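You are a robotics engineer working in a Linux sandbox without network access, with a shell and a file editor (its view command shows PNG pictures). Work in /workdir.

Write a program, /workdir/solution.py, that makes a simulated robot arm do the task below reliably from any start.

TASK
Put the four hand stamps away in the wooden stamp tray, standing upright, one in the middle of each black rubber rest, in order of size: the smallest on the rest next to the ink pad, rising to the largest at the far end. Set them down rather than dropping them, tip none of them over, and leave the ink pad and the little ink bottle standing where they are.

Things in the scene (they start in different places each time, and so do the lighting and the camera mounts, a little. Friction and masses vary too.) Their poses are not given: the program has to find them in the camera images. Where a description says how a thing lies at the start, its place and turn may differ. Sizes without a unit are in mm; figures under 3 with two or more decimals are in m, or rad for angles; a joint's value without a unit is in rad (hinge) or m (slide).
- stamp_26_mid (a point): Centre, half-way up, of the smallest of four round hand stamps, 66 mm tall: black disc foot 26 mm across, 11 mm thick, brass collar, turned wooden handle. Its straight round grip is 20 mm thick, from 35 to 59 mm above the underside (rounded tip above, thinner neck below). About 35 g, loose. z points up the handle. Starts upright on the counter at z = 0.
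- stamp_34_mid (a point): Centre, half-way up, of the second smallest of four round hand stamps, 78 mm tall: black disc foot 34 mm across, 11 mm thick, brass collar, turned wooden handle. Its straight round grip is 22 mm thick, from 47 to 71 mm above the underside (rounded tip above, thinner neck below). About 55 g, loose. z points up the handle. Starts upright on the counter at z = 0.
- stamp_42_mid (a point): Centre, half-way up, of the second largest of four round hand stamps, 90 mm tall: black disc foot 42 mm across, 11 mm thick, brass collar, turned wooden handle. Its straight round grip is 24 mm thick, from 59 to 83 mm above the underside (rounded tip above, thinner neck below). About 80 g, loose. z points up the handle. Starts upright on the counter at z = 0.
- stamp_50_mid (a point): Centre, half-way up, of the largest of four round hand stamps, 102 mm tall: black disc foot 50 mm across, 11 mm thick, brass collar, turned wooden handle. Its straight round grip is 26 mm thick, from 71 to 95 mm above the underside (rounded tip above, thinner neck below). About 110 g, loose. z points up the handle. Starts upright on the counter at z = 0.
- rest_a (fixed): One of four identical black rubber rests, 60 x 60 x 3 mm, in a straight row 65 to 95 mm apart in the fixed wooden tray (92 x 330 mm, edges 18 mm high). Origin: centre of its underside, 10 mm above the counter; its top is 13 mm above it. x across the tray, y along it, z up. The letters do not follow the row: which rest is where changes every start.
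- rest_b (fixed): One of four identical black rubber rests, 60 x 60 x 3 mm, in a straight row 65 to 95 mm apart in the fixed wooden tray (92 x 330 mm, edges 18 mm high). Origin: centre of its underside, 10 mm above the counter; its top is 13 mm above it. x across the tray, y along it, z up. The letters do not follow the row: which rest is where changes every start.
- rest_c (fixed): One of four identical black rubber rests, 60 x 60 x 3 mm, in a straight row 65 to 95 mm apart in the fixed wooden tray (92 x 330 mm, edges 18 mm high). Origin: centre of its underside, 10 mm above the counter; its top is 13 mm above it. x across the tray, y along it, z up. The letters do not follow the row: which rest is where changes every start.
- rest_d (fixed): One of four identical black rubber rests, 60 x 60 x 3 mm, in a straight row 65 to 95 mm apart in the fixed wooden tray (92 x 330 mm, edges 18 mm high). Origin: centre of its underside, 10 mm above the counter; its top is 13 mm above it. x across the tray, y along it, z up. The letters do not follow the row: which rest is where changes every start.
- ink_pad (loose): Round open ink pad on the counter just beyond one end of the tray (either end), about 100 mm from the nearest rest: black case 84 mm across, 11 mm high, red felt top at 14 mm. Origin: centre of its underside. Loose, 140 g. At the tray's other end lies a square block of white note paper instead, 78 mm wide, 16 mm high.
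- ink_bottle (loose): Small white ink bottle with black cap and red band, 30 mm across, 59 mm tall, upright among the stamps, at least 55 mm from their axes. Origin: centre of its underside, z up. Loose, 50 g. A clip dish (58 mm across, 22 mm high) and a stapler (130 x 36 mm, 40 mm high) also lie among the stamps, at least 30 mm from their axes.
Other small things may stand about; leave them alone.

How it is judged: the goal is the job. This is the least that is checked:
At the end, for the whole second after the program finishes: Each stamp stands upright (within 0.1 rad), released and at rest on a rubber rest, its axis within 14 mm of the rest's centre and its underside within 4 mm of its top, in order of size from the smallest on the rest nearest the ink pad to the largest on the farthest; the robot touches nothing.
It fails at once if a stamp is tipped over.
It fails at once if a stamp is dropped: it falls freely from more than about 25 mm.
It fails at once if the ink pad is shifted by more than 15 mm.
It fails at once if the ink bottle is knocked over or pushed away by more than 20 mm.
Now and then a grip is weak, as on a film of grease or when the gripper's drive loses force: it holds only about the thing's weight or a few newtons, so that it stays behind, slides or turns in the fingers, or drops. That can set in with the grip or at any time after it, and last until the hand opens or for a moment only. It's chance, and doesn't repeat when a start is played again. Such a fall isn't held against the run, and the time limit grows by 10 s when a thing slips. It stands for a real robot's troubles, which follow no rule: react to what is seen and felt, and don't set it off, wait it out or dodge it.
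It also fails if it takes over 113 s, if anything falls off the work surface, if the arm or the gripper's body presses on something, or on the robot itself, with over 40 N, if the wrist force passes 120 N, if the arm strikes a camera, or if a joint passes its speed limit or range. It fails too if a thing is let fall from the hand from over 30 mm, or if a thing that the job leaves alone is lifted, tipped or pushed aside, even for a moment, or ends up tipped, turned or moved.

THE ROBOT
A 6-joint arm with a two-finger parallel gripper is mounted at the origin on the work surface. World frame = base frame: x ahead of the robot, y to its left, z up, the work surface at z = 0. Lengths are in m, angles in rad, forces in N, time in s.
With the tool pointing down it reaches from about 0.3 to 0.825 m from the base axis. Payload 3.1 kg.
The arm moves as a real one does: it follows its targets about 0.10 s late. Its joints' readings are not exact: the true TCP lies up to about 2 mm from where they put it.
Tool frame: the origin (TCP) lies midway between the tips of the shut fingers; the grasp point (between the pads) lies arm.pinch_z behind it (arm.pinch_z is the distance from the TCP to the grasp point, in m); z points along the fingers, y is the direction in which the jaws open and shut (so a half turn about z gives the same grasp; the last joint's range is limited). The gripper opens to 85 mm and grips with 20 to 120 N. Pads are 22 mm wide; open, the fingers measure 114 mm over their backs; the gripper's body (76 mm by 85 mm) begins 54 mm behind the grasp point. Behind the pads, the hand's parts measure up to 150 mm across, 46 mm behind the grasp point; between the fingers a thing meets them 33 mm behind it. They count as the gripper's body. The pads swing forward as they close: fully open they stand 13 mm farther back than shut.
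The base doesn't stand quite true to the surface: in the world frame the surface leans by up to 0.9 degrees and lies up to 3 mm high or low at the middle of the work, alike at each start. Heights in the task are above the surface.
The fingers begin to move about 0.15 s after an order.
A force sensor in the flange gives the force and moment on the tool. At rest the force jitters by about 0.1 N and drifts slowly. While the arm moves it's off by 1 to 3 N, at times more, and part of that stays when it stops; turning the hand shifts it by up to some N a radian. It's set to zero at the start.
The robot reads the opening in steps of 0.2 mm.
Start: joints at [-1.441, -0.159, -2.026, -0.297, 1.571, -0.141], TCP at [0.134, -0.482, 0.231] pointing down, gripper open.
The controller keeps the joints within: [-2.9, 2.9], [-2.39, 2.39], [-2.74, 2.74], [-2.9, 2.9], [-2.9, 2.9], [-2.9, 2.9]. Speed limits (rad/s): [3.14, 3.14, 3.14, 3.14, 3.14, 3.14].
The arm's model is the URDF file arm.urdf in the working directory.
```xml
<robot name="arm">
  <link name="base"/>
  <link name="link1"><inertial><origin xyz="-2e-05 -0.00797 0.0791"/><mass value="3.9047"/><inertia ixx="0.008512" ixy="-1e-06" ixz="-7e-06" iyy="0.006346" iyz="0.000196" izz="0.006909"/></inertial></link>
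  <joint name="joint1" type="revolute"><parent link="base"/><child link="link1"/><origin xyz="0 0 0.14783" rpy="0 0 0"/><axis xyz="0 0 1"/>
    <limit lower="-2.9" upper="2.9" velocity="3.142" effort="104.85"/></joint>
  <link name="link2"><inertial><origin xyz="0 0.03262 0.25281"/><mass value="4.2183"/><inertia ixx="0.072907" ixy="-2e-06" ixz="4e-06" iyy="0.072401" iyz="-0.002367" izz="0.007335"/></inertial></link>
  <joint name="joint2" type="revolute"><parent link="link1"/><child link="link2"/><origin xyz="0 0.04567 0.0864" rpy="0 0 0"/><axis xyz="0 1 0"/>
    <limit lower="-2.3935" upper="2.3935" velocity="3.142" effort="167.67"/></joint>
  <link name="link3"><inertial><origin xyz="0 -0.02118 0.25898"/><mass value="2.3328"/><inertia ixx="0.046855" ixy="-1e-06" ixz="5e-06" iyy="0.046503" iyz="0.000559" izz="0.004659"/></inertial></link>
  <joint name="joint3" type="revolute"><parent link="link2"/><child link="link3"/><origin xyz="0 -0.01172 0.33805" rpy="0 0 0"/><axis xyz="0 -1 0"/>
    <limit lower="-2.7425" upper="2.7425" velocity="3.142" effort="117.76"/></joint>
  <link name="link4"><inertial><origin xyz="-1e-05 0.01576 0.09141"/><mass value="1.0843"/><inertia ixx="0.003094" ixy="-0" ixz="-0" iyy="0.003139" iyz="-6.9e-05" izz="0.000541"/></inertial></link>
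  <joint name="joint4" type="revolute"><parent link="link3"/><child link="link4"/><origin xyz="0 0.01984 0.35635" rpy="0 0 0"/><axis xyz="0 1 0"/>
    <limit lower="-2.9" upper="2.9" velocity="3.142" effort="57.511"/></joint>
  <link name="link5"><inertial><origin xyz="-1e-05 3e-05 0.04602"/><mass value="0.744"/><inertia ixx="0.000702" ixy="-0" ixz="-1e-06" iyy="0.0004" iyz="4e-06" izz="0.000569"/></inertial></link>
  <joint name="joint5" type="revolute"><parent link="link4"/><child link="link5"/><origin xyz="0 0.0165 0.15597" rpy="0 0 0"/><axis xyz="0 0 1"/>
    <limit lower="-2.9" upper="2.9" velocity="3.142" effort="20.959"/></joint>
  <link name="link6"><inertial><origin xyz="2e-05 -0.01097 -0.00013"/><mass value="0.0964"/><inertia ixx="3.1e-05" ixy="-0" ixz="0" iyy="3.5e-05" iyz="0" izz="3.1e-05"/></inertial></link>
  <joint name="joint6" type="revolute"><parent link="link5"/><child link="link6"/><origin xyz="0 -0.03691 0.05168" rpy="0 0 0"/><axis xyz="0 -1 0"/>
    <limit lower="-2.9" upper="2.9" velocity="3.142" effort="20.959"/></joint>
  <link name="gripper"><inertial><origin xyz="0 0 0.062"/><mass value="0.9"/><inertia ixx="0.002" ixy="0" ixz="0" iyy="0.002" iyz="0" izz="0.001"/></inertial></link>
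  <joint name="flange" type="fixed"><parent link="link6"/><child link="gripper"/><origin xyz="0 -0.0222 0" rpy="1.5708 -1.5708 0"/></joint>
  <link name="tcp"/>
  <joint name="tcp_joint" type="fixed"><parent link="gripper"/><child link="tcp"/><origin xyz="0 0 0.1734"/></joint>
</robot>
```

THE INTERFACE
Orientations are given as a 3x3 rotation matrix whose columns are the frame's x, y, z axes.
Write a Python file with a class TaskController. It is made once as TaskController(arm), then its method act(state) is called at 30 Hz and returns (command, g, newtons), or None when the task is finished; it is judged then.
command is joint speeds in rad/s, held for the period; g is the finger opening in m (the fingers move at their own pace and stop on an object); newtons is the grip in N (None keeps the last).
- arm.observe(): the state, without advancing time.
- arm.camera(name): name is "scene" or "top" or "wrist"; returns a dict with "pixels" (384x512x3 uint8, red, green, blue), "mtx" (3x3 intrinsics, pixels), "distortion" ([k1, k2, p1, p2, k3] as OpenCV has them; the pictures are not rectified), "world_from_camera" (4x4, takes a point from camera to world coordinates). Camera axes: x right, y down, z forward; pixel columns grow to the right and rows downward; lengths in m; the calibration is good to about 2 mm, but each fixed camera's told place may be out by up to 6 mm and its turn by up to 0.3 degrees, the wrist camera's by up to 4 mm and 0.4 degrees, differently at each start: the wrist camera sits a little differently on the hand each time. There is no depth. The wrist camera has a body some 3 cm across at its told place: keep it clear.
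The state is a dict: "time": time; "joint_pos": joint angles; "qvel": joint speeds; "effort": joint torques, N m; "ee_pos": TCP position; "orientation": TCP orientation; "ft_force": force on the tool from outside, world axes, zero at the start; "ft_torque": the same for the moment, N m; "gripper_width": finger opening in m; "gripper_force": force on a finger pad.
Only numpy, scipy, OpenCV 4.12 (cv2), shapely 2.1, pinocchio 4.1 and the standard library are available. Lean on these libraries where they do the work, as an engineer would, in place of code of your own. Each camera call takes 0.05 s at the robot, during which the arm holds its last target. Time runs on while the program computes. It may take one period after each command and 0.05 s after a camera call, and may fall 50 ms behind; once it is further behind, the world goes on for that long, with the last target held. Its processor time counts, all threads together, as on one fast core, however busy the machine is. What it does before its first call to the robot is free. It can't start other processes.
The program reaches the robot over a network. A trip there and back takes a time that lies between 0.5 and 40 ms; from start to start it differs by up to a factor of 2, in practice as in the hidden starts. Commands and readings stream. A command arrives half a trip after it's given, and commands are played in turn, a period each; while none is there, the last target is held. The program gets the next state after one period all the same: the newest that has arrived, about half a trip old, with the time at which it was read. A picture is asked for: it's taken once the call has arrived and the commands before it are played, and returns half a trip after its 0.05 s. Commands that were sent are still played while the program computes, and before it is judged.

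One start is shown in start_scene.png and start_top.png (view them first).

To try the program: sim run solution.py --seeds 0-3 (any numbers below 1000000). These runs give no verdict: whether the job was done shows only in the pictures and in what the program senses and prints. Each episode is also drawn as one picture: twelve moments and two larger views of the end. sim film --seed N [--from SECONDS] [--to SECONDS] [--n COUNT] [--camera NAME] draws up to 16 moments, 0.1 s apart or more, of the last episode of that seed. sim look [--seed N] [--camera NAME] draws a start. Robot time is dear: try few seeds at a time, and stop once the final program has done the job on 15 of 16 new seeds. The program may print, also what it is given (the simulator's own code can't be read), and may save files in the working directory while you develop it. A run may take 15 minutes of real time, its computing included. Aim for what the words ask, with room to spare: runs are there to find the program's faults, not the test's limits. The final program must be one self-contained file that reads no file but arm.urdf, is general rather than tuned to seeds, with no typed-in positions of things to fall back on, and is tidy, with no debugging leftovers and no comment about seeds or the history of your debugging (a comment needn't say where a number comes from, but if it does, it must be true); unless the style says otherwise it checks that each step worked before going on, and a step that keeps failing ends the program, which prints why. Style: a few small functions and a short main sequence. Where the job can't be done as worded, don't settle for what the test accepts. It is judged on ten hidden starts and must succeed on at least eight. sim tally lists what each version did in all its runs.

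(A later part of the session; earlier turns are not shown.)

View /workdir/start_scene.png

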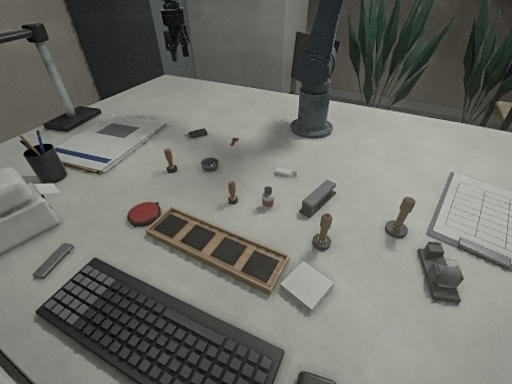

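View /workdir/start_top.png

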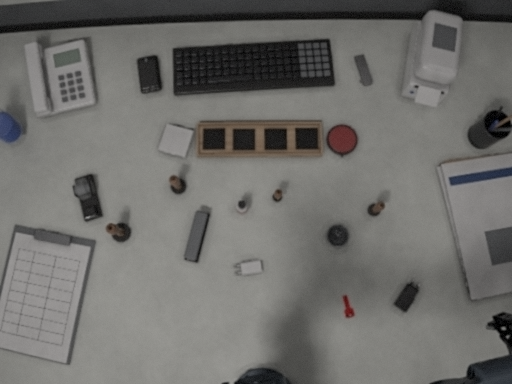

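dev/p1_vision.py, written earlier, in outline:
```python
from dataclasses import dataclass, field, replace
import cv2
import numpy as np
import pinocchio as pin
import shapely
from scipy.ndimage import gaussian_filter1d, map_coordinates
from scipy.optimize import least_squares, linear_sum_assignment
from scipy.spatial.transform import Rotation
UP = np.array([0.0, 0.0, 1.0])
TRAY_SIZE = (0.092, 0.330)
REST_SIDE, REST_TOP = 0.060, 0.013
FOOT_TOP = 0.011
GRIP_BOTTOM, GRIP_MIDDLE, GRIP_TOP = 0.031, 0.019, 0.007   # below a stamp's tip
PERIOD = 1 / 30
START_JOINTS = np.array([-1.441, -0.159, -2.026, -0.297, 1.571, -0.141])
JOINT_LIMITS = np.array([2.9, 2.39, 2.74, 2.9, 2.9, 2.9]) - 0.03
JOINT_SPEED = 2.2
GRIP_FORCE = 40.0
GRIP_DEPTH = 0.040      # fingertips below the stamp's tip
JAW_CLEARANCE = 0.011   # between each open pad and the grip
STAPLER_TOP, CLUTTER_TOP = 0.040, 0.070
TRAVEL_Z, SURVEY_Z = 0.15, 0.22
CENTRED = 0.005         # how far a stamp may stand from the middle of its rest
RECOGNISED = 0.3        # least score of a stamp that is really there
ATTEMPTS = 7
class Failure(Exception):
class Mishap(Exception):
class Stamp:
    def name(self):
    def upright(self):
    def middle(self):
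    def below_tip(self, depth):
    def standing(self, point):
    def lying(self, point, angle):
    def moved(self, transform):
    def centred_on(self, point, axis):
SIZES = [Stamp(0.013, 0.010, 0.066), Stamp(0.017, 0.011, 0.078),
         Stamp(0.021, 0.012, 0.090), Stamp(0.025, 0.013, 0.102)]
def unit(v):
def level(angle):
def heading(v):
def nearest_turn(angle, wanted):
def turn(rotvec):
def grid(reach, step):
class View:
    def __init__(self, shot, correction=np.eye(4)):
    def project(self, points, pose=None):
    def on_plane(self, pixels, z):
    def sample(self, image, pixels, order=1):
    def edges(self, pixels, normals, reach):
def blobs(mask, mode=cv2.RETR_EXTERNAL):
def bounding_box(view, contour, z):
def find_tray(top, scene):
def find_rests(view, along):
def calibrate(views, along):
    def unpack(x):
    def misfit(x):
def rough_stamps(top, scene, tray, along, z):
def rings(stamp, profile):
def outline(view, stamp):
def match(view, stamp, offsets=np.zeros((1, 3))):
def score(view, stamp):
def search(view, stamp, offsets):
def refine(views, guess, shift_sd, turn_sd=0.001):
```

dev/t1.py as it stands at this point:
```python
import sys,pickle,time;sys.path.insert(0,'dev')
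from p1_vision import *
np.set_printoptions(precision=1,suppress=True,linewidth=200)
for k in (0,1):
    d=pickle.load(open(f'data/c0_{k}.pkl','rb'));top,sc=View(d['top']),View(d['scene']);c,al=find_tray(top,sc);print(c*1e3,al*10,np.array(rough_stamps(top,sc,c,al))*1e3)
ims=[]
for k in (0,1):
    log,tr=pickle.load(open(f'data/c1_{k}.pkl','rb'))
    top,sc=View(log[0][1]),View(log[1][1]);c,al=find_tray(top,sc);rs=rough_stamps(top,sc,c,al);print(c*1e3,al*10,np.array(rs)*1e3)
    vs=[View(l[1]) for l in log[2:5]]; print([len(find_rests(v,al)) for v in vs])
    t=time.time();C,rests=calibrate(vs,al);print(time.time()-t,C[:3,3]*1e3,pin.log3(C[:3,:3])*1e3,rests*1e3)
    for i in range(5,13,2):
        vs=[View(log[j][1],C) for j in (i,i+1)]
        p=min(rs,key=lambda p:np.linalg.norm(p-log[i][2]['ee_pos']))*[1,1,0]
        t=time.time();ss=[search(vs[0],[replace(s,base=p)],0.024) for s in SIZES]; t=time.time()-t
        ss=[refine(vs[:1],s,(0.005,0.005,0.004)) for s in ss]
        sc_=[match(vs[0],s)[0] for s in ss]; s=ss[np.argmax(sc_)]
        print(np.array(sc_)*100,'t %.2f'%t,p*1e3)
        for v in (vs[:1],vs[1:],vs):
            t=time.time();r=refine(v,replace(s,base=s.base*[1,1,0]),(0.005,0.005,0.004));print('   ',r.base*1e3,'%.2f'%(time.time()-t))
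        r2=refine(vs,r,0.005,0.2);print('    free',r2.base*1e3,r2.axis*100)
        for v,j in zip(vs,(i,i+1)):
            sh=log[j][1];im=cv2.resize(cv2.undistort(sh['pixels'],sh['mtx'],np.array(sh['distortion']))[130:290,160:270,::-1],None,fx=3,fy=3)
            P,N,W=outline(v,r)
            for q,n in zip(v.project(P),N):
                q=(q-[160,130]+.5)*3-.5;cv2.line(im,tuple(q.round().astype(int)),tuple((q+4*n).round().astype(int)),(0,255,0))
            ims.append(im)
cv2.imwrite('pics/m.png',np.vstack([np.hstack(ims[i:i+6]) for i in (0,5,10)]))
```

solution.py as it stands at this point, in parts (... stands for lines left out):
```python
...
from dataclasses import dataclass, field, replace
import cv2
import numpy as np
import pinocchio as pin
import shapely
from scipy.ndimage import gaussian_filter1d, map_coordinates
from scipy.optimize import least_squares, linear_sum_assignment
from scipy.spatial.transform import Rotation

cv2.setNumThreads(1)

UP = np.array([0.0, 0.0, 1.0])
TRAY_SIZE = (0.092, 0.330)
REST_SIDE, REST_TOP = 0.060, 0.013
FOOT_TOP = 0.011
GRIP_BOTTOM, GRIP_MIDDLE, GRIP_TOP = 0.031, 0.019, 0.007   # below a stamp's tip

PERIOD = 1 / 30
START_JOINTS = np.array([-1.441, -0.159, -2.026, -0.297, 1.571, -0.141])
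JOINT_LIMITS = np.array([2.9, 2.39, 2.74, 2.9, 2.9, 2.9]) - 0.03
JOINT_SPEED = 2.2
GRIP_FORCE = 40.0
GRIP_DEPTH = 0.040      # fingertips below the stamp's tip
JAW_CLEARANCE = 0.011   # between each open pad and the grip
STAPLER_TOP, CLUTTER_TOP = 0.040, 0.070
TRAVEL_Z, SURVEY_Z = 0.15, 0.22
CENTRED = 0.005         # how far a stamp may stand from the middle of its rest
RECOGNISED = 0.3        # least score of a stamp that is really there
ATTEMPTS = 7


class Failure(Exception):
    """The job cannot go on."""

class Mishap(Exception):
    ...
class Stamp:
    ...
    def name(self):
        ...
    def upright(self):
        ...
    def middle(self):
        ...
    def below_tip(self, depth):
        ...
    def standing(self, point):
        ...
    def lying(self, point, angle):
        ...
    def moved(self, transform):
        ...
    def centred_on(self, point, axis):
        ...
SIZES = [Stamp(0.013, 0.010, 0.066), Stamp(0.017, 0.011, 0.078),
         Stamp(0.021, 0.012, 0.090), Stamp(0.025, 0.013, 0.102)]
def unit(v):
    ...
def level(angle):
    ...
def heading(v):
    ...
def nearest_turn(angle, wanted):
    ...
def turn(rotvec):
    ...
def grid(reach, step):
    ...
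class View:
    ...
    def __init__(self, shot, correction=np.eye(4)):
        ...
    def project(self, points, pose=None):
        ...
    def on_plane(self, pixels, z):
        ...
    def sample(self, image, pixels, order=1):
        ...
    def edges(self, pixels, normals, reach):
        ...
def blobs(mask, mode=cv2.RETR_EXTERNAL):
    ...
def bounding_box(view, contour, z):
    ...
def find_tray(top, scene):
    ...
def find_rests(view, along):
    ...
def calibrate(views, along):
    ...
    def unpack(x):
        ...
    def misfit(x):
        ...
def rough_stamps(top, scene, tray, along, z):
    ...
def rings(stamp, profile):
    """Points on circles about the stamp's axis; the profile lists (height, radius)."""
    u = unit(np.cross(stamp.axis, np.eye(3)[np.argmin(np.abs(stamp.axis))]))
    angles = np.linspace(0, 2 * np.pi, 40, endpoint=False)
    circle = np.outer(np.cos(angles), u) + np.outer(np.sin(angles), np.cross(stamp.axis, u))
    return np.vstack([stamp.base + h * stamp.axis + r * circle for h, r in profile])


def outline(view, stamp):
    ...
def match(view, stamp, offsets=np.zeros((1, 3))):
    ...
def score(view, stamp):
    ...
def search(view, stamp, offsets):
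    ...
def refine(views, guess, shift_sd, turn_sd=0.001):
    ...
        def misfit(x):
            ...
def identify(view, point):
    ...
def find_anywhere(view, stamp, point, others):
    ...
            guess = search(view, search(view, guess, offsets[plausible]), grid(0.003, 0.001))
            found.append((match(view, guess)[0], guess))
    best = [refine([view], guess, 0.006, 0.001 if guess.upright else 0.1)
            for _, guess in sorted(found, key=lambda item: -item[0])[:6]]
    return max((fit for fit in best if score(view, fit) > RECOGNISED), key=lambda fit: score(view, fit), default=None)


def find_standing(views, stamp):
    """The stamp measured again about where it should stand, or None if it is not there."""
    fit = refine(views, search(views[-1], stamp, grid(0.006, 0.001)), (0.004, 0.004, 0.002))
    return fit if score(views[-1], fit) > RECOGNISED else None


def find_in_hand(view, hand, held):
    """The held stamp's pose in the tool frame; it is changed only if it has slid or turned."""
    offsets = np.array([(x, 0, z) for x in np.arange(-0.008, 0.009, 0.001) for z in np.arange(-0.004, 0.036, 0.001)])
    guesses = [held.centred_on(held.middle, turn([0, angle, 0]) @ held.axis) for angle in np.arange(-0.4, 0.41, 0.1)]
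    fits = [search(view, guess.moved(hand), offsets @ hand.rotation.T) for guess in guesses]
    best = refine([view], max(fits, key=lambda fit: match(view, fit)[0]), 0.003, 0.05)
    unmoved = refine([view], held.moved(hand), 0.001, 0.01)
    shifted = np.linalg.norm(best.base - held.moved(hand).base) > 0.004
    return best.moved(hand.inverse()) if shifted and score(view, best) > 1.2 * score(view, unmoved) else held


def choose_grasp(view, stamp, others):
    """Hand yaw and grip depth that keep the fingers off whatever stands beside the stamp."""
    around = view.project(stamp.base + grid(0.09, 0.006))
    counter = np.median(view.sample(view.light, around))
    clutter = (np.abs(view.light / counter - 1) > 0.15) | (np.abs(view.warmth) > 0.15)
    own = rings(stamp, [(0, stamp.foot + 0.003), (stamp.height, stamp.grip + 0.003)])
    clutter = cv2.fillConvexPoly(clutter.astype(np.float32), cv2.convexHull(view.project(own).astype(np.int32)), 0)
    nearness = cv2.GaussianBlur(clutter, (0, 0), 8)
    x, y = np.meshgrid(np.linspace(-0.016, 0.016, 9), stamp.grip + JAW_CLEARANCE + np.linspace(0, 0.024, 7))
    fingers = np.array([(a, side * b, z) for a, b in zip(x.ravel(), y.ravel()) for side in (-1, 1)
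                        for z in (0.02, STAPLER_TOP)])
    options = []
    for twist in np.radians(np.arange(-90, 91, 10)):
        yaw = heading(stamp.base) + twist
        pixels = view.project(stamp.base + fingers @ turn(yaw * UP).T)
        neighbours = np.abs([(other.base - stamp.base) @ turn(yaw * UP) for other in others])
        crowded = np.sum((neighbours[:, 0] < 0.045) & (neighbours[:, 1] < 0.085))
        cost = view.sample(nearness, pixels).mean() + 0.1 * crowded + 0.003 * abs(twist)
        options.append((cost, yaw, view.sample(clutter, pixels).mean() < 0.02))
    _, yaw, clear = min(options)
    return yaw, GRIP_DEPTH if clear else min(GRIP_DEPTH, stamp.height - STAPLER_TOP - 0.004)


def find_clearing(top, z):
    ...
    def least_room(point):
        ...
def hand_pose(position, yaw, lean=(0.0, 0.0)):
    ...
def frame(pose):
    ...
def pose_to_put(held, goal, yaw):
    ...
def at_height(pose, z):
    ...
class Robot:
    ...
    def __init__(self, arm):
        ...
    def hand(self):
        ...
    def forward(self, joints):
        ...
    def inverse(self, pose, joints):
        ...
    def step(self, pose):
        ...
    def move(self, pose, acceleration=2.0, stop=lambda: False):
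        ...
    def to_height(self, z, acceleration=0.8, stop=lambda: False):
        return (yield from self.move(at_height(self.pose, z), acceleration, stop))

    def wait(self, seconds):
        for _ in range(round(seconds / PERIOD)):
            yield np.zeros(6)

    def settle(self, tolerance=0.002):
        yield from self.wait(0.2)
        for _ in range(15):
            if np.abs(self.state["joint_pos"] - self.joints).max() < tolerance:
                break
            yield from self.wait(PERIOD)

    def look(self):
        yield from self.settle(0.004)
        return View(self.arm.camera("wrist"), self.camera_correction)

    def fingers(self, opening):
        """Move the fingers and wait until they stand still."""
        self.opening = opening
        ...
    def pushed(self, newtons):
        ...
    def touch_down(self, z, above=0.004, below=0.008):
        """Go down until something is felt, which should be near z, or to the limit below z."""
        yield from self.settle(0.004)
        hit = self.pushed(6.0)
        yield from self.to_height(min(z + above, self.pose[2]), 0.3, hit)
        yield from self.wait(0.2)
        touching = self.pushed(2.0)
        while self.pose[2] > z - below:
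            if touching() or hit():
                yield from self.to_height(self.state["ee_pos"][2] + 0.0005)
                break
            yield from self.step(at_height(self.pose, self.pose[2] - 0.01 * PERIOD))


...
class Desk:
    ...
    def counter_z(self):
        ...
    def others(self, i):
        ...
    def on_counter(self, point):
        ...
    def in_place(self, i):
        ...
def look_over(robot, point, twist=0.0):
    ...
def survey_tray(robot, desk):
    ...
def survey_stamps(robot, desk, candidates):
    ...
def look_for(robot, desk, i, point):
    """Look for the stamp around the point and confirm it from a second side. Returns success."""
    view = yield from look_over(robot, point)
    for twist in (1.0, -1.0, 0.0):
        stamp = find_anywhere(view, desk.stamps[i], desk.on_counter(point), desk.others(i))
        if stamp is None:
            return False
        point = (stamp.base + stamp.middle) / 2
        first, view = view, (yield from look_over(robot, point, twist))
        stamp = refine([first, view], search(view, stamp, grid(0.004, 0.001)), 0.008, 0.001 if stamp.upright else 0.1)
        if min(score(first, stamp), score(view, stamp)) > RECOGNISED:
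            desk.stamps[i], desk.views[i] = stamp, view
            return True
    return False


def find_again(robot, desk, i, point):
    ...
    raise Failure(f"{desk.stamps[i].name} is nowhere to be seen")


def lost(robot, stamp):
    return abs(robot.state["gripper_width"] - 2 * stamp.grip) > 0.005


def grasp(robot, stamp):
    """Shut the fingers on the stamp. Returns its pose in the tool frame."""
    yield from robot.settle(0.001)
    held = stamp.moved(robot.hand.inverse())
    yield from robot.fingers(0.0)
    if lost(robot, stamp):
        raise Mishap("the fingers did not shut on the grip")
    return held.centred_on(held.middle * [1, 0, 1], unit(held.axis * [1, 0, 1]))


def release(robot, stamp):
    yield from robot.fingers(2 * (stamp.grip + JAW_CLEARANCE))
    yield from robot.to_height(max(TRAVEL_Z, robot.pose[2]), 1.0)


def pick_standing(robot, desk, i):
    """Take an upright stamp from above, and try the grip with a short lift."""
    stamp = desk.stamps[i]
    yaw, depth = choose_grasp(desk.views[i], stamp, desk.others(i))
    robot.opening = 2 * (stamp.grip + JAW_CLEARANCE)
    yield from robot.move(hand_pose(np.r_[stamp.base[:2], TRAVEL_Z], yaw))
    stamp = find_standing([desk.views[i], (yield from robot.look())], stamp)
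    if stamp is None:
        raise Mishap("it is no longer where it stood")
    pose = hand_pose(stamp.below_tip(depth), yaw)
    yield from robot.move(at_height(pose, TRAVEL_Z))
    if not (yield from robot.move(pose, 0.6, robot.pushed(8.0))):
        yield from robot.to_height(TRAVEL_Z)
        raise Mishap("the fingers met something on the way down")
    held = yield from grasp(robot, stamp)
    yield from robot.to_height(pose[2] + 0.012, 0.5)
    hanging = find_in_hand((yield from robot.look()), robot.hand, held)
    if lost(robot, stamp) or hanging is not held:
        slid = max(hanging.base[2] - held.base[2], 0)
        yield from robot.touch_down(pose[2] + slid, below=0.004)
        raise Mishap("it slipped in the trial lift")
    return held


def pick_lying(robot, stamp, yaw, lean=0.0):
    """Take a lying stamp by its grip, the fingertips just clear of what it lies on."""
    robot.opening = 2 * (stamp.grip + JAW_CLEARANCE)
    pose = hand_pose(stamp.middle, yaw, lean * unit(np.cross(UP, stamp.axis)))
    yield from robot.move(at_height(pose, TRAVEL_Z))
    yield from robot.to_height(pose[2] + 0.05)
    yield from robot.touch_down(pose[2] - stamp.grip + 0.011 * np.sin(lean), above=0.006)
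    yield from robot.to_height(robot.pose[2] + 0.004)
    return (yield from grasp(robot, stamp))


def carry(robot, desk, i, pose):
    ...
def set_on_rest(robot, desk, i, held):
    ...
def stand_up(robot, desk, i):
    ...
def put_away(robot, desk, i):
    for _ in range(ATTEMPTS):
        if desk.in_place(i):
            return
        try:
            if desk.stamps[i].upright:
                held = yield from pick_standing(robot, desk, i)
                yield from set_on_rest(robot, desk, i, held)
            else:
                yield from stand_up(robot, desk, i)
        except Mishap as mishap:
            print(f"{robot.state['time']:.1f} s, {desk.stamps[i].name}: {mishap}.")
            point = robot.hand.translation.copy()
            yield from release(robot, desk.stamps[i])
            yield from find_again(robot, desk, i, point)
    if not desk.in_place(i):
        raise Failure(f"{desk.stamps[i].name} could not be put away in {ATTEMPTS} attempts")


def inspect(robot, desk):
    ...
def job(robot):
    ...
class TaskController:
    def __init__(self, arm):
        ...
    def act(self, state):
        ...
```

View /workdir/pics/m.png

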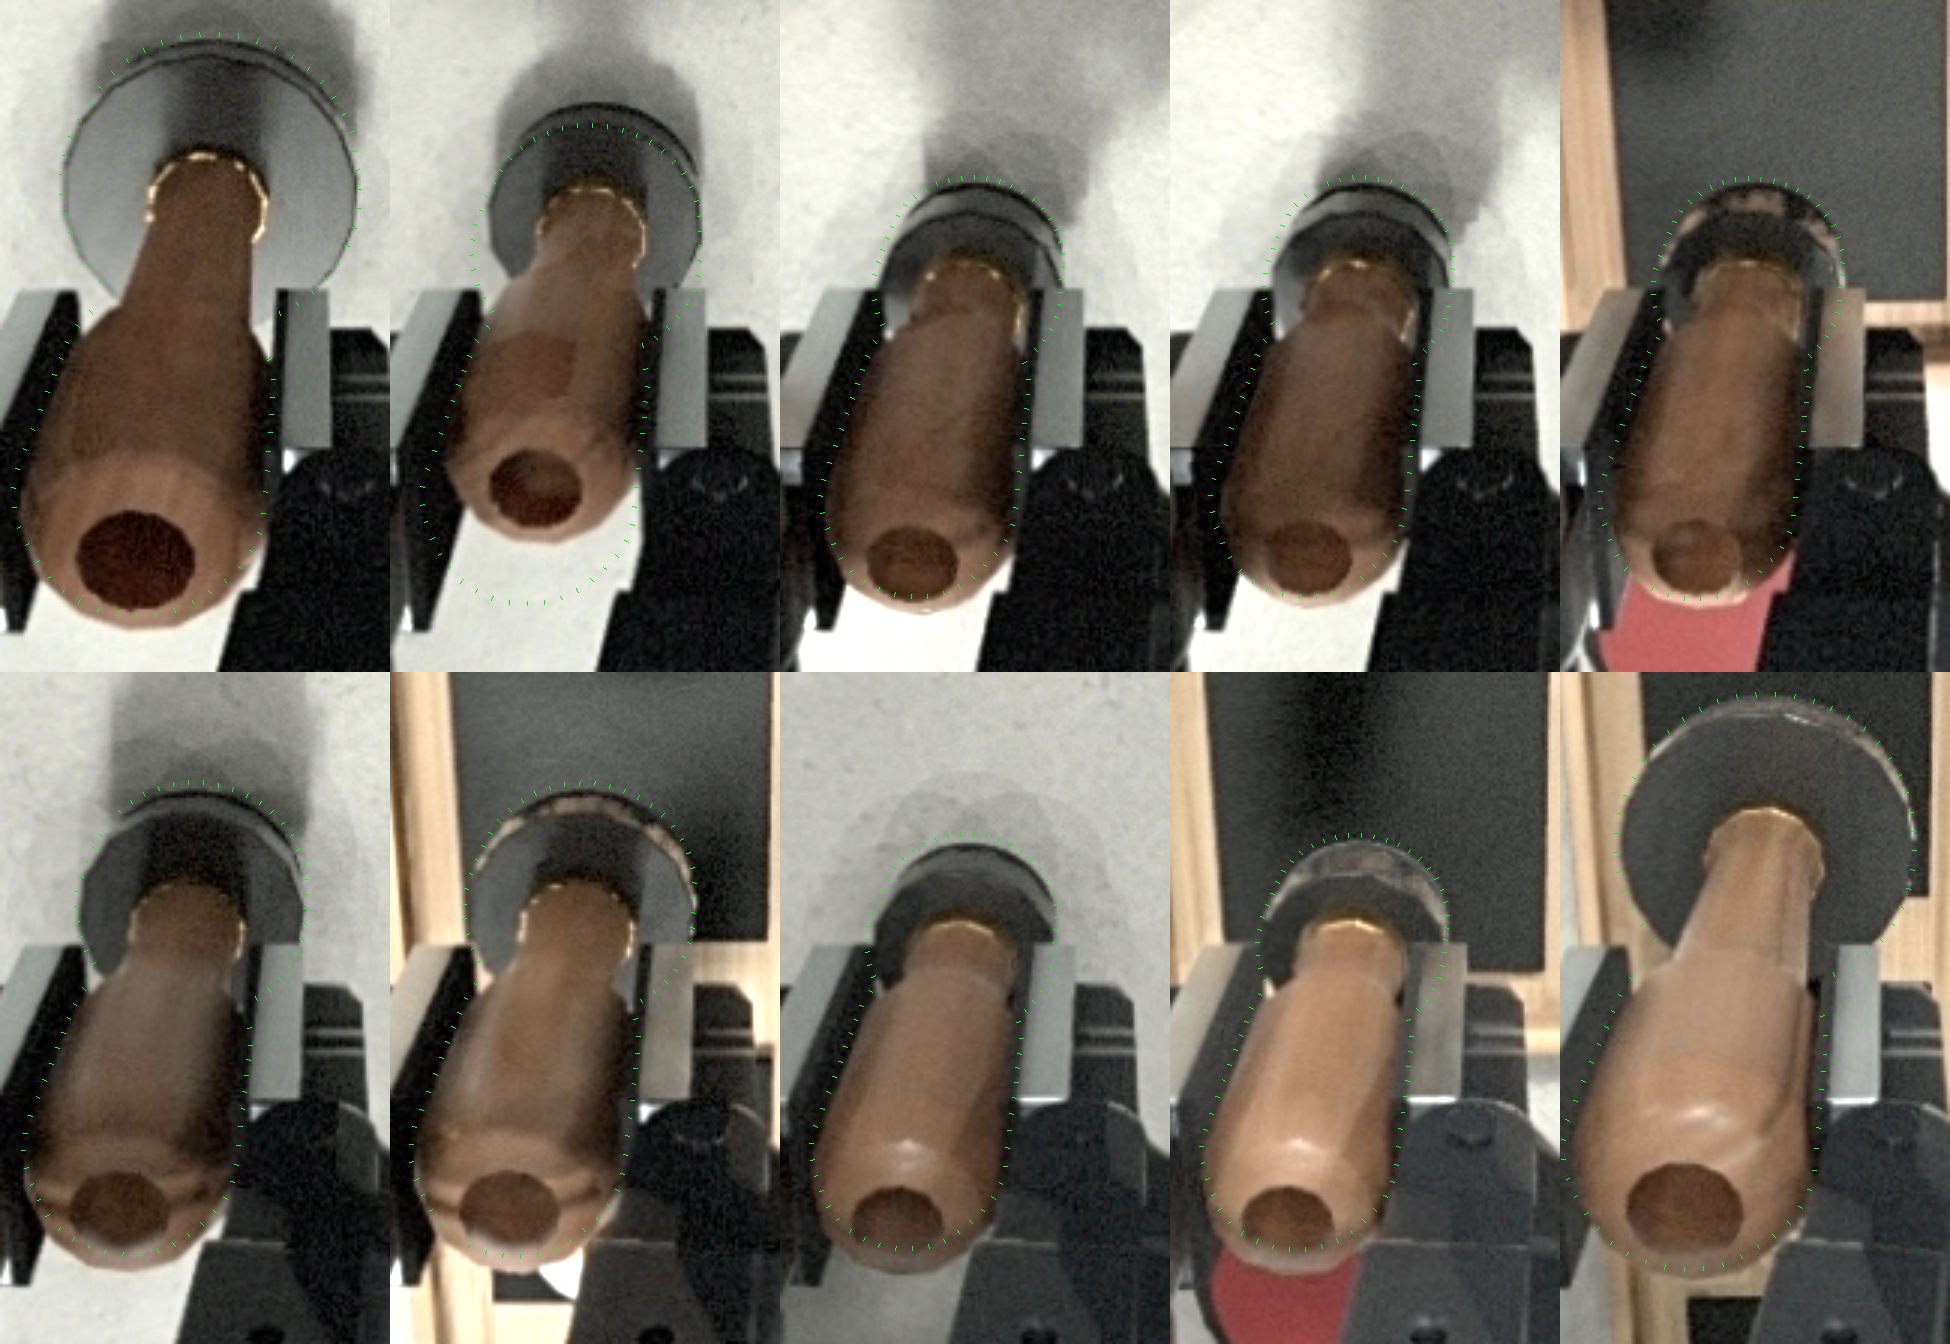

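```bash
cd /workdir; python - <<'E'
s=open('solution.py').read()
def rep(a,b):
    global s
    assert s.count(a)==1,(s.count(a),a)
    s=s.replace(a,b)
def between(a,b,new):
    global s
    i=s.index(a);j=s.index(b,i);s=s[:i]+new+s[j:]
rep("+ r * circle for h, r in profile])","+ (r - EDGE_INSET) * circle for h, r in profile])")
rep("GRIP_BOTTOM, GRIP_MIDDLE, GRIP_TOP = 0.031, 0.019, 0.007   # below a stamp's tip\n","GRIP_BOTTOM, GRIP_MIDDLE, GRIP_TOP = 0.031, 0.019, 0.007   # below a stamp's tip\nEDGE_INSET = 0.00025    # a stamp's edges show this far inside its nominal radius\n")
between("def find_standing","def choose_grasp",'''def find_standing(views, stamp):
    """The stamp measured again where it should stand, or None if it is not there."""
    fit = refine(views, stamp, (0.004, 0.004, 0.002))
    return fit if score(views[-1], fit) > RECOGNISED else None


def find_in_hand(view, hand, held):
    """The held stamp's pose in the tool frame; it is changed only if it has slid or turned."""
    pads = np.array([0, 0, -0.015])
    fits = []
    for angle in np.arange(-0.4, 0.41, 0.08):
        swing = turn([0, angle, 0])
        guess = held.moved(pin.SE3(swing, pads - swing @ pads)).moved(hand)
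        offsets = np.array([aside * hand.rotation[:, 0] - slide * guess.axis for aside in (-0.001, 0, 0.001)
                            for slide in np.arange(-0.005, 0.036, 0.001)])
        fits.append(search(view, guess, offsets))
    best = refine([view], max(fits, key=lambda fit: match(view, fit)[0]), 0.001, 0.02)
    before = held.moved(hand)
    pixels = [view.project(np.array([stamp.base, stamp.below_tip(0)])) for stamp in (best, before)]
    shifted = np.linalg.norm(pixels[0] - pixels[1], axis=1).max() > 7
    return best.moved(hand.inverse()) if shifted and score(view, best) > 1.2 * score(view, before) else held


''')
rep("RECOGNISED = 0.3 ","RECOGNISED = 0.25")
rep('''    view = yield from look_over(robot, point)
    for twist in''','''    view = yield from look_over(robot, point)
    if desk.stamps[i].upright and (stamp := find_standing([view], desk.stamps[i])) and score(view, stamp) > 0.6:
        desk.stamps[i], desk.views[i] = stamp, view
        return True
    for twist in''')
between("def grasp(robot","def release",'''def faltering(robot, stamp):
    return lost(robot, stamp) or robot.state["gripper_force"] < GRIP_FORCE / 4


def grasp(robot, stamp):
    """Shut the fingers on the stamp. Returns its pose in the tool frame."""
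    held = stamp.moved(robot.hand.inverse())
    yield from robot.fingers(0.0)
    if faltering(robot, stamp):
        raise Mishap("the fingers have no hold on it")
    return held.centred_on(held.middle * [1, 0, 1], unit(held.axis * [1, 0, 1]))


''')
between("def pick_standing","def pick_lying",'''def reach_for(robot, desk, i):
    """Bring the open fingers down around an upright stamp, measuring it again on the way."""
    stamp, views = desk.stamps[i], [desk.views[i]]
    yaw, depth = choose_grasp(views[0], stamp, desk.others(i))
    robot.opening = 2 * (stamp.grip + JAW_CLEARANCE)
    yield from robot.move(hand_pose(np.r_[stamp.base[:2], TRAVEL_Z], yaw))
    views.append((yield from robot.look()))
    if not (stamp := find_standing(views, stamp)):
        raise Mishap("it is no longer where it stood")
    if not (yield from robot.move(hand_pose(stamp.below_tip(depth), yaw), 0.6, robot.pushed(8.0))):
        yield from robot.to_height(TRAVEL_Z)
        raise Mishap("the fingers met something on the way down")
    yield from robot.settle(0.001)
    views.append((yield from robot.look(settled=True)))
    if not (stamp := find_standing(views, stamp)):
        raise Mishap("it is not between the fingers")
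    desk.stamps[i] = stamp


def lift(robot, desk, i, held):
    """Lift the stamp a little, check the grip, and lift on. If the grip gives, put the stamp back."""
    start = robot.pose[2]
    yield from robot.to_height(start + 0.012, 0.5)
    hanging = find_in_hand((yield from robot.look()), robot.hand, held)
    if hanging is held and not faltering(robot, held):
        if (yield from robot.to_height(CLUTTER_TOP + held.height, stop=lambda: faltering(robot, held))):
            return
        if not lost(robot, held):
            yield from robot.to_height(min(robot.pose[2], start + GRIP_DEPTH))
            hanging = find_in_hand((yield from robot.look()), robot.hand, held)
    if not lost(robot, held):
        slid = max(hanging.base[2] - held.base[2], 0)
        yield from robot.touch_down(start + slid, below=0.004)
    raise Mishap("the grip gave way in the lift")


''')
rep("def lift(robot, desk, i, held)","def lift(robot, held)")
rep('''                held = yield from pick_standing(robot, desk, i)
''','''                yield from reach_for(robot, desk, i)
                held = yield from grasp(robot, desk.stamps[i])
                yield from lift(robot, held)
''')
rep('''    yield from robot.settle(0.001)
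    views.append((yield from robot.look(settled=True)))''','''    views.append((yield from robot.look(0.001)))''')
rep('''    def look(self):
        yield from self.settle(0.004)''','''    def look(self, tolerance=0.004):
        yield from self.settle(tolerance)''')
rep("def settle(self, tolerance=0.002)","def settle(self, tolerance=0.004)")
s=s.replace("settle(0.004)","settle()")
rep('''    yield from robot.to_height(robot.pose[2] + 0.004)
''','''    yield from robot.to_height(robot.pose[2] + 0.004)
    yield from robot.settle(0.002)
''')
open('solution.py','w').write(s)
E
sed -i "s/'PG'\[/'PGH'[/" dev/p3_log.py
sed 's/from p1_vision import/sys.path.insert(0,".");from solution import/; s/c,al))/c,al,.06))/; s/c,al);print(c\*1e3,al\*10,np.array(rs)/c,al,.06);print(c*1e3,al*10,np.array(rs)/; s/search(vs\[0\],\[replace(s,base=p)\],0.024)/search(vs[0],replace(s,base=p),grid(.024,.0015))/' dev/t1.py > dev/t1b.py; python dev/t1b.py | grep -A3 ' t 0' | head -40
cat > dev/t3.py <<'E'
import sys,pickle,glob,time;sys.path.insert(0,'.')
from solution import *
np.set_printoptions(precision=1,suppress=True,linewidth=200)
for f in sorted(glob.glob('data/r_218*')):
    sh,tr,C=pickle.load(open(f,'rb'))
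    for i,(n,shot,st) in enumerate(sh):
        if not st['gripper_width']<0.03: continue
        v=View(shot,C);hand=pin.SE3(st['orientation'],st['ee_pos'])
        s=min(SIZES,key=lambda s:abs(2*s.grip-st['gripper_width']-.0008))
        held=replace(s,base=np.array([0,0,s.height-.0415]),axis=-UP)
        r=find_in_hand(v,hand,held)
        if r is not held: print(f,i,(r.base-held.base)*1e3,r.axis*100)
        # recover from a deliberately wrong belief
        w=replace(held,base=held.base-[0,0,.012]); r=find_in_hand(v,hand,w); 
        e=(r.base-held.base)*1e3
        if np.abs(e).max()>2.5: print('   wrong-belief',f,i,e,r.axis*100)
E
python dev/t3.py
```

```text
[68.9 83.1 38.6 30.8] t 0.06 [ 376.2 -319.3    0. ]
    [ 377.5 -321.5   -1.5] 0.02
    [ 378.3 -322.4    0.1] 0.02
    [ 378.1 -322.3    0.3] 0.03
--
[60.8 61.3 57.1 85. ] t 0.05 [ 425.5 -145.1    0. ]
    [ 423.4 -140.8    1.5] 0.02
    [ 424.3 -140.7    2.6] 0.02
    [ 423.9 -140.9    2.1] 0.03
--
[64.4 63.8 82.6 41.3] t 0.05 [511.8  16.9   0. ]
    [512.3  19.7   0.8] 0.02
    [513.3  19.4   1.5] 0.02
    [513.2  19.5   2.3] 0.03
--
[86.2 36.8 23.5 17.8] t 0.05 [435.8 303.7   0. ]
    [436.1 309.5   2. ] 0.02
    [437.  309.8   3.3] 0.02
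    [436.9 309.8   4. ] 0.03
--
[98.6 44.1 33.5 26.7] t 0.06 [ 334.1 -268.6    0. ]
    [ 329.4 -276.1   -1.7] 0.02
    [ 329.7 -276.7    0.5] 0.02
    [ 329.7 -276.7    0.2] 0.03
--
[67.9 65.3 97.4 39.6] t 0.06 [439.9 -92.2   0. ]
    [436.  -94.5  -0.7] 0.02
    [436.6 -95.1   0.8] 0.02
    [436.7 -94.9   1.2] 0.03
--
[74.9 97.6 39.  26.8] t 0.06 [480.6  50.5   0. ]
    [478.2  50.2   0.7] 0.02
    [478.6  49.9   1.6] 0.02
    [478.7  50.1   1.9] 0.03
--
[59.4 58.6 58.9 97.1] t 0.06 [540.6 307.9   0. ]
    [534.6 307.6   2.4] 0.02
    [534.8 307.6   3.7] 0.02
    [534.8 307.6   3.1] 0.03
   wrong-belief data/r_218292385.pkl 15 [ 0.5  0.  -2.8] [   0.9   -0.3 -100. ]
data/r_218293834.pkl 23 [-1.7 -0.1 -0.9] [  7.7   0.2 -99.7]
data/r_218299992.pkl 10 [-0.6  0.1  4.5] [  -0.1    0.3 -100. ]
   wrong-belief data/r_218299992.pkl 10 [-0.6  0.1  4.5] [  -0.1    0.3 -100. ]
data/r_218299992.pkl 11 [-0.7 -0.1  5.3] [  -0.6    0.2 -100. ]
   wrong-belief data/r_218299992.pkl 11 [-0.7 -0.1  5.3] [  -0.6    0.2 -100. ]
   wrong-belief data/r_218299992.pkl 14 [-1.2  0.3  2.8] [  -0.2    0.1 -100. ]
   wrong-belief data/r_218299992.pkl 19 [ 0.9  0.2 -2.7] [   0.5    0.8 -100. ]
   wrong-belief data/r_218327059.pkl 11 [-1.8 -0.1  3.5] [   0.9   -0.1 -100. ]
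data/r_218327059.pkl 18 [1.9 0.7 9.3] [  -1.5   -0.7 -100. ]
   wrong-belief data/r_218327059.pkl 18 [ 1.7  0.6 10. ] [  -1.7   -0.9 -100. ]
   wrong-belief data/r_218327059.pkl 23 [-1.2  0.3  3.7] [  -0.2   -0.4 -100. ]
   wrong-belief data/r_218327059.pkl 30 [-0.7  0.3  2.6] [  -1.1   -0.2 -100. ]
```

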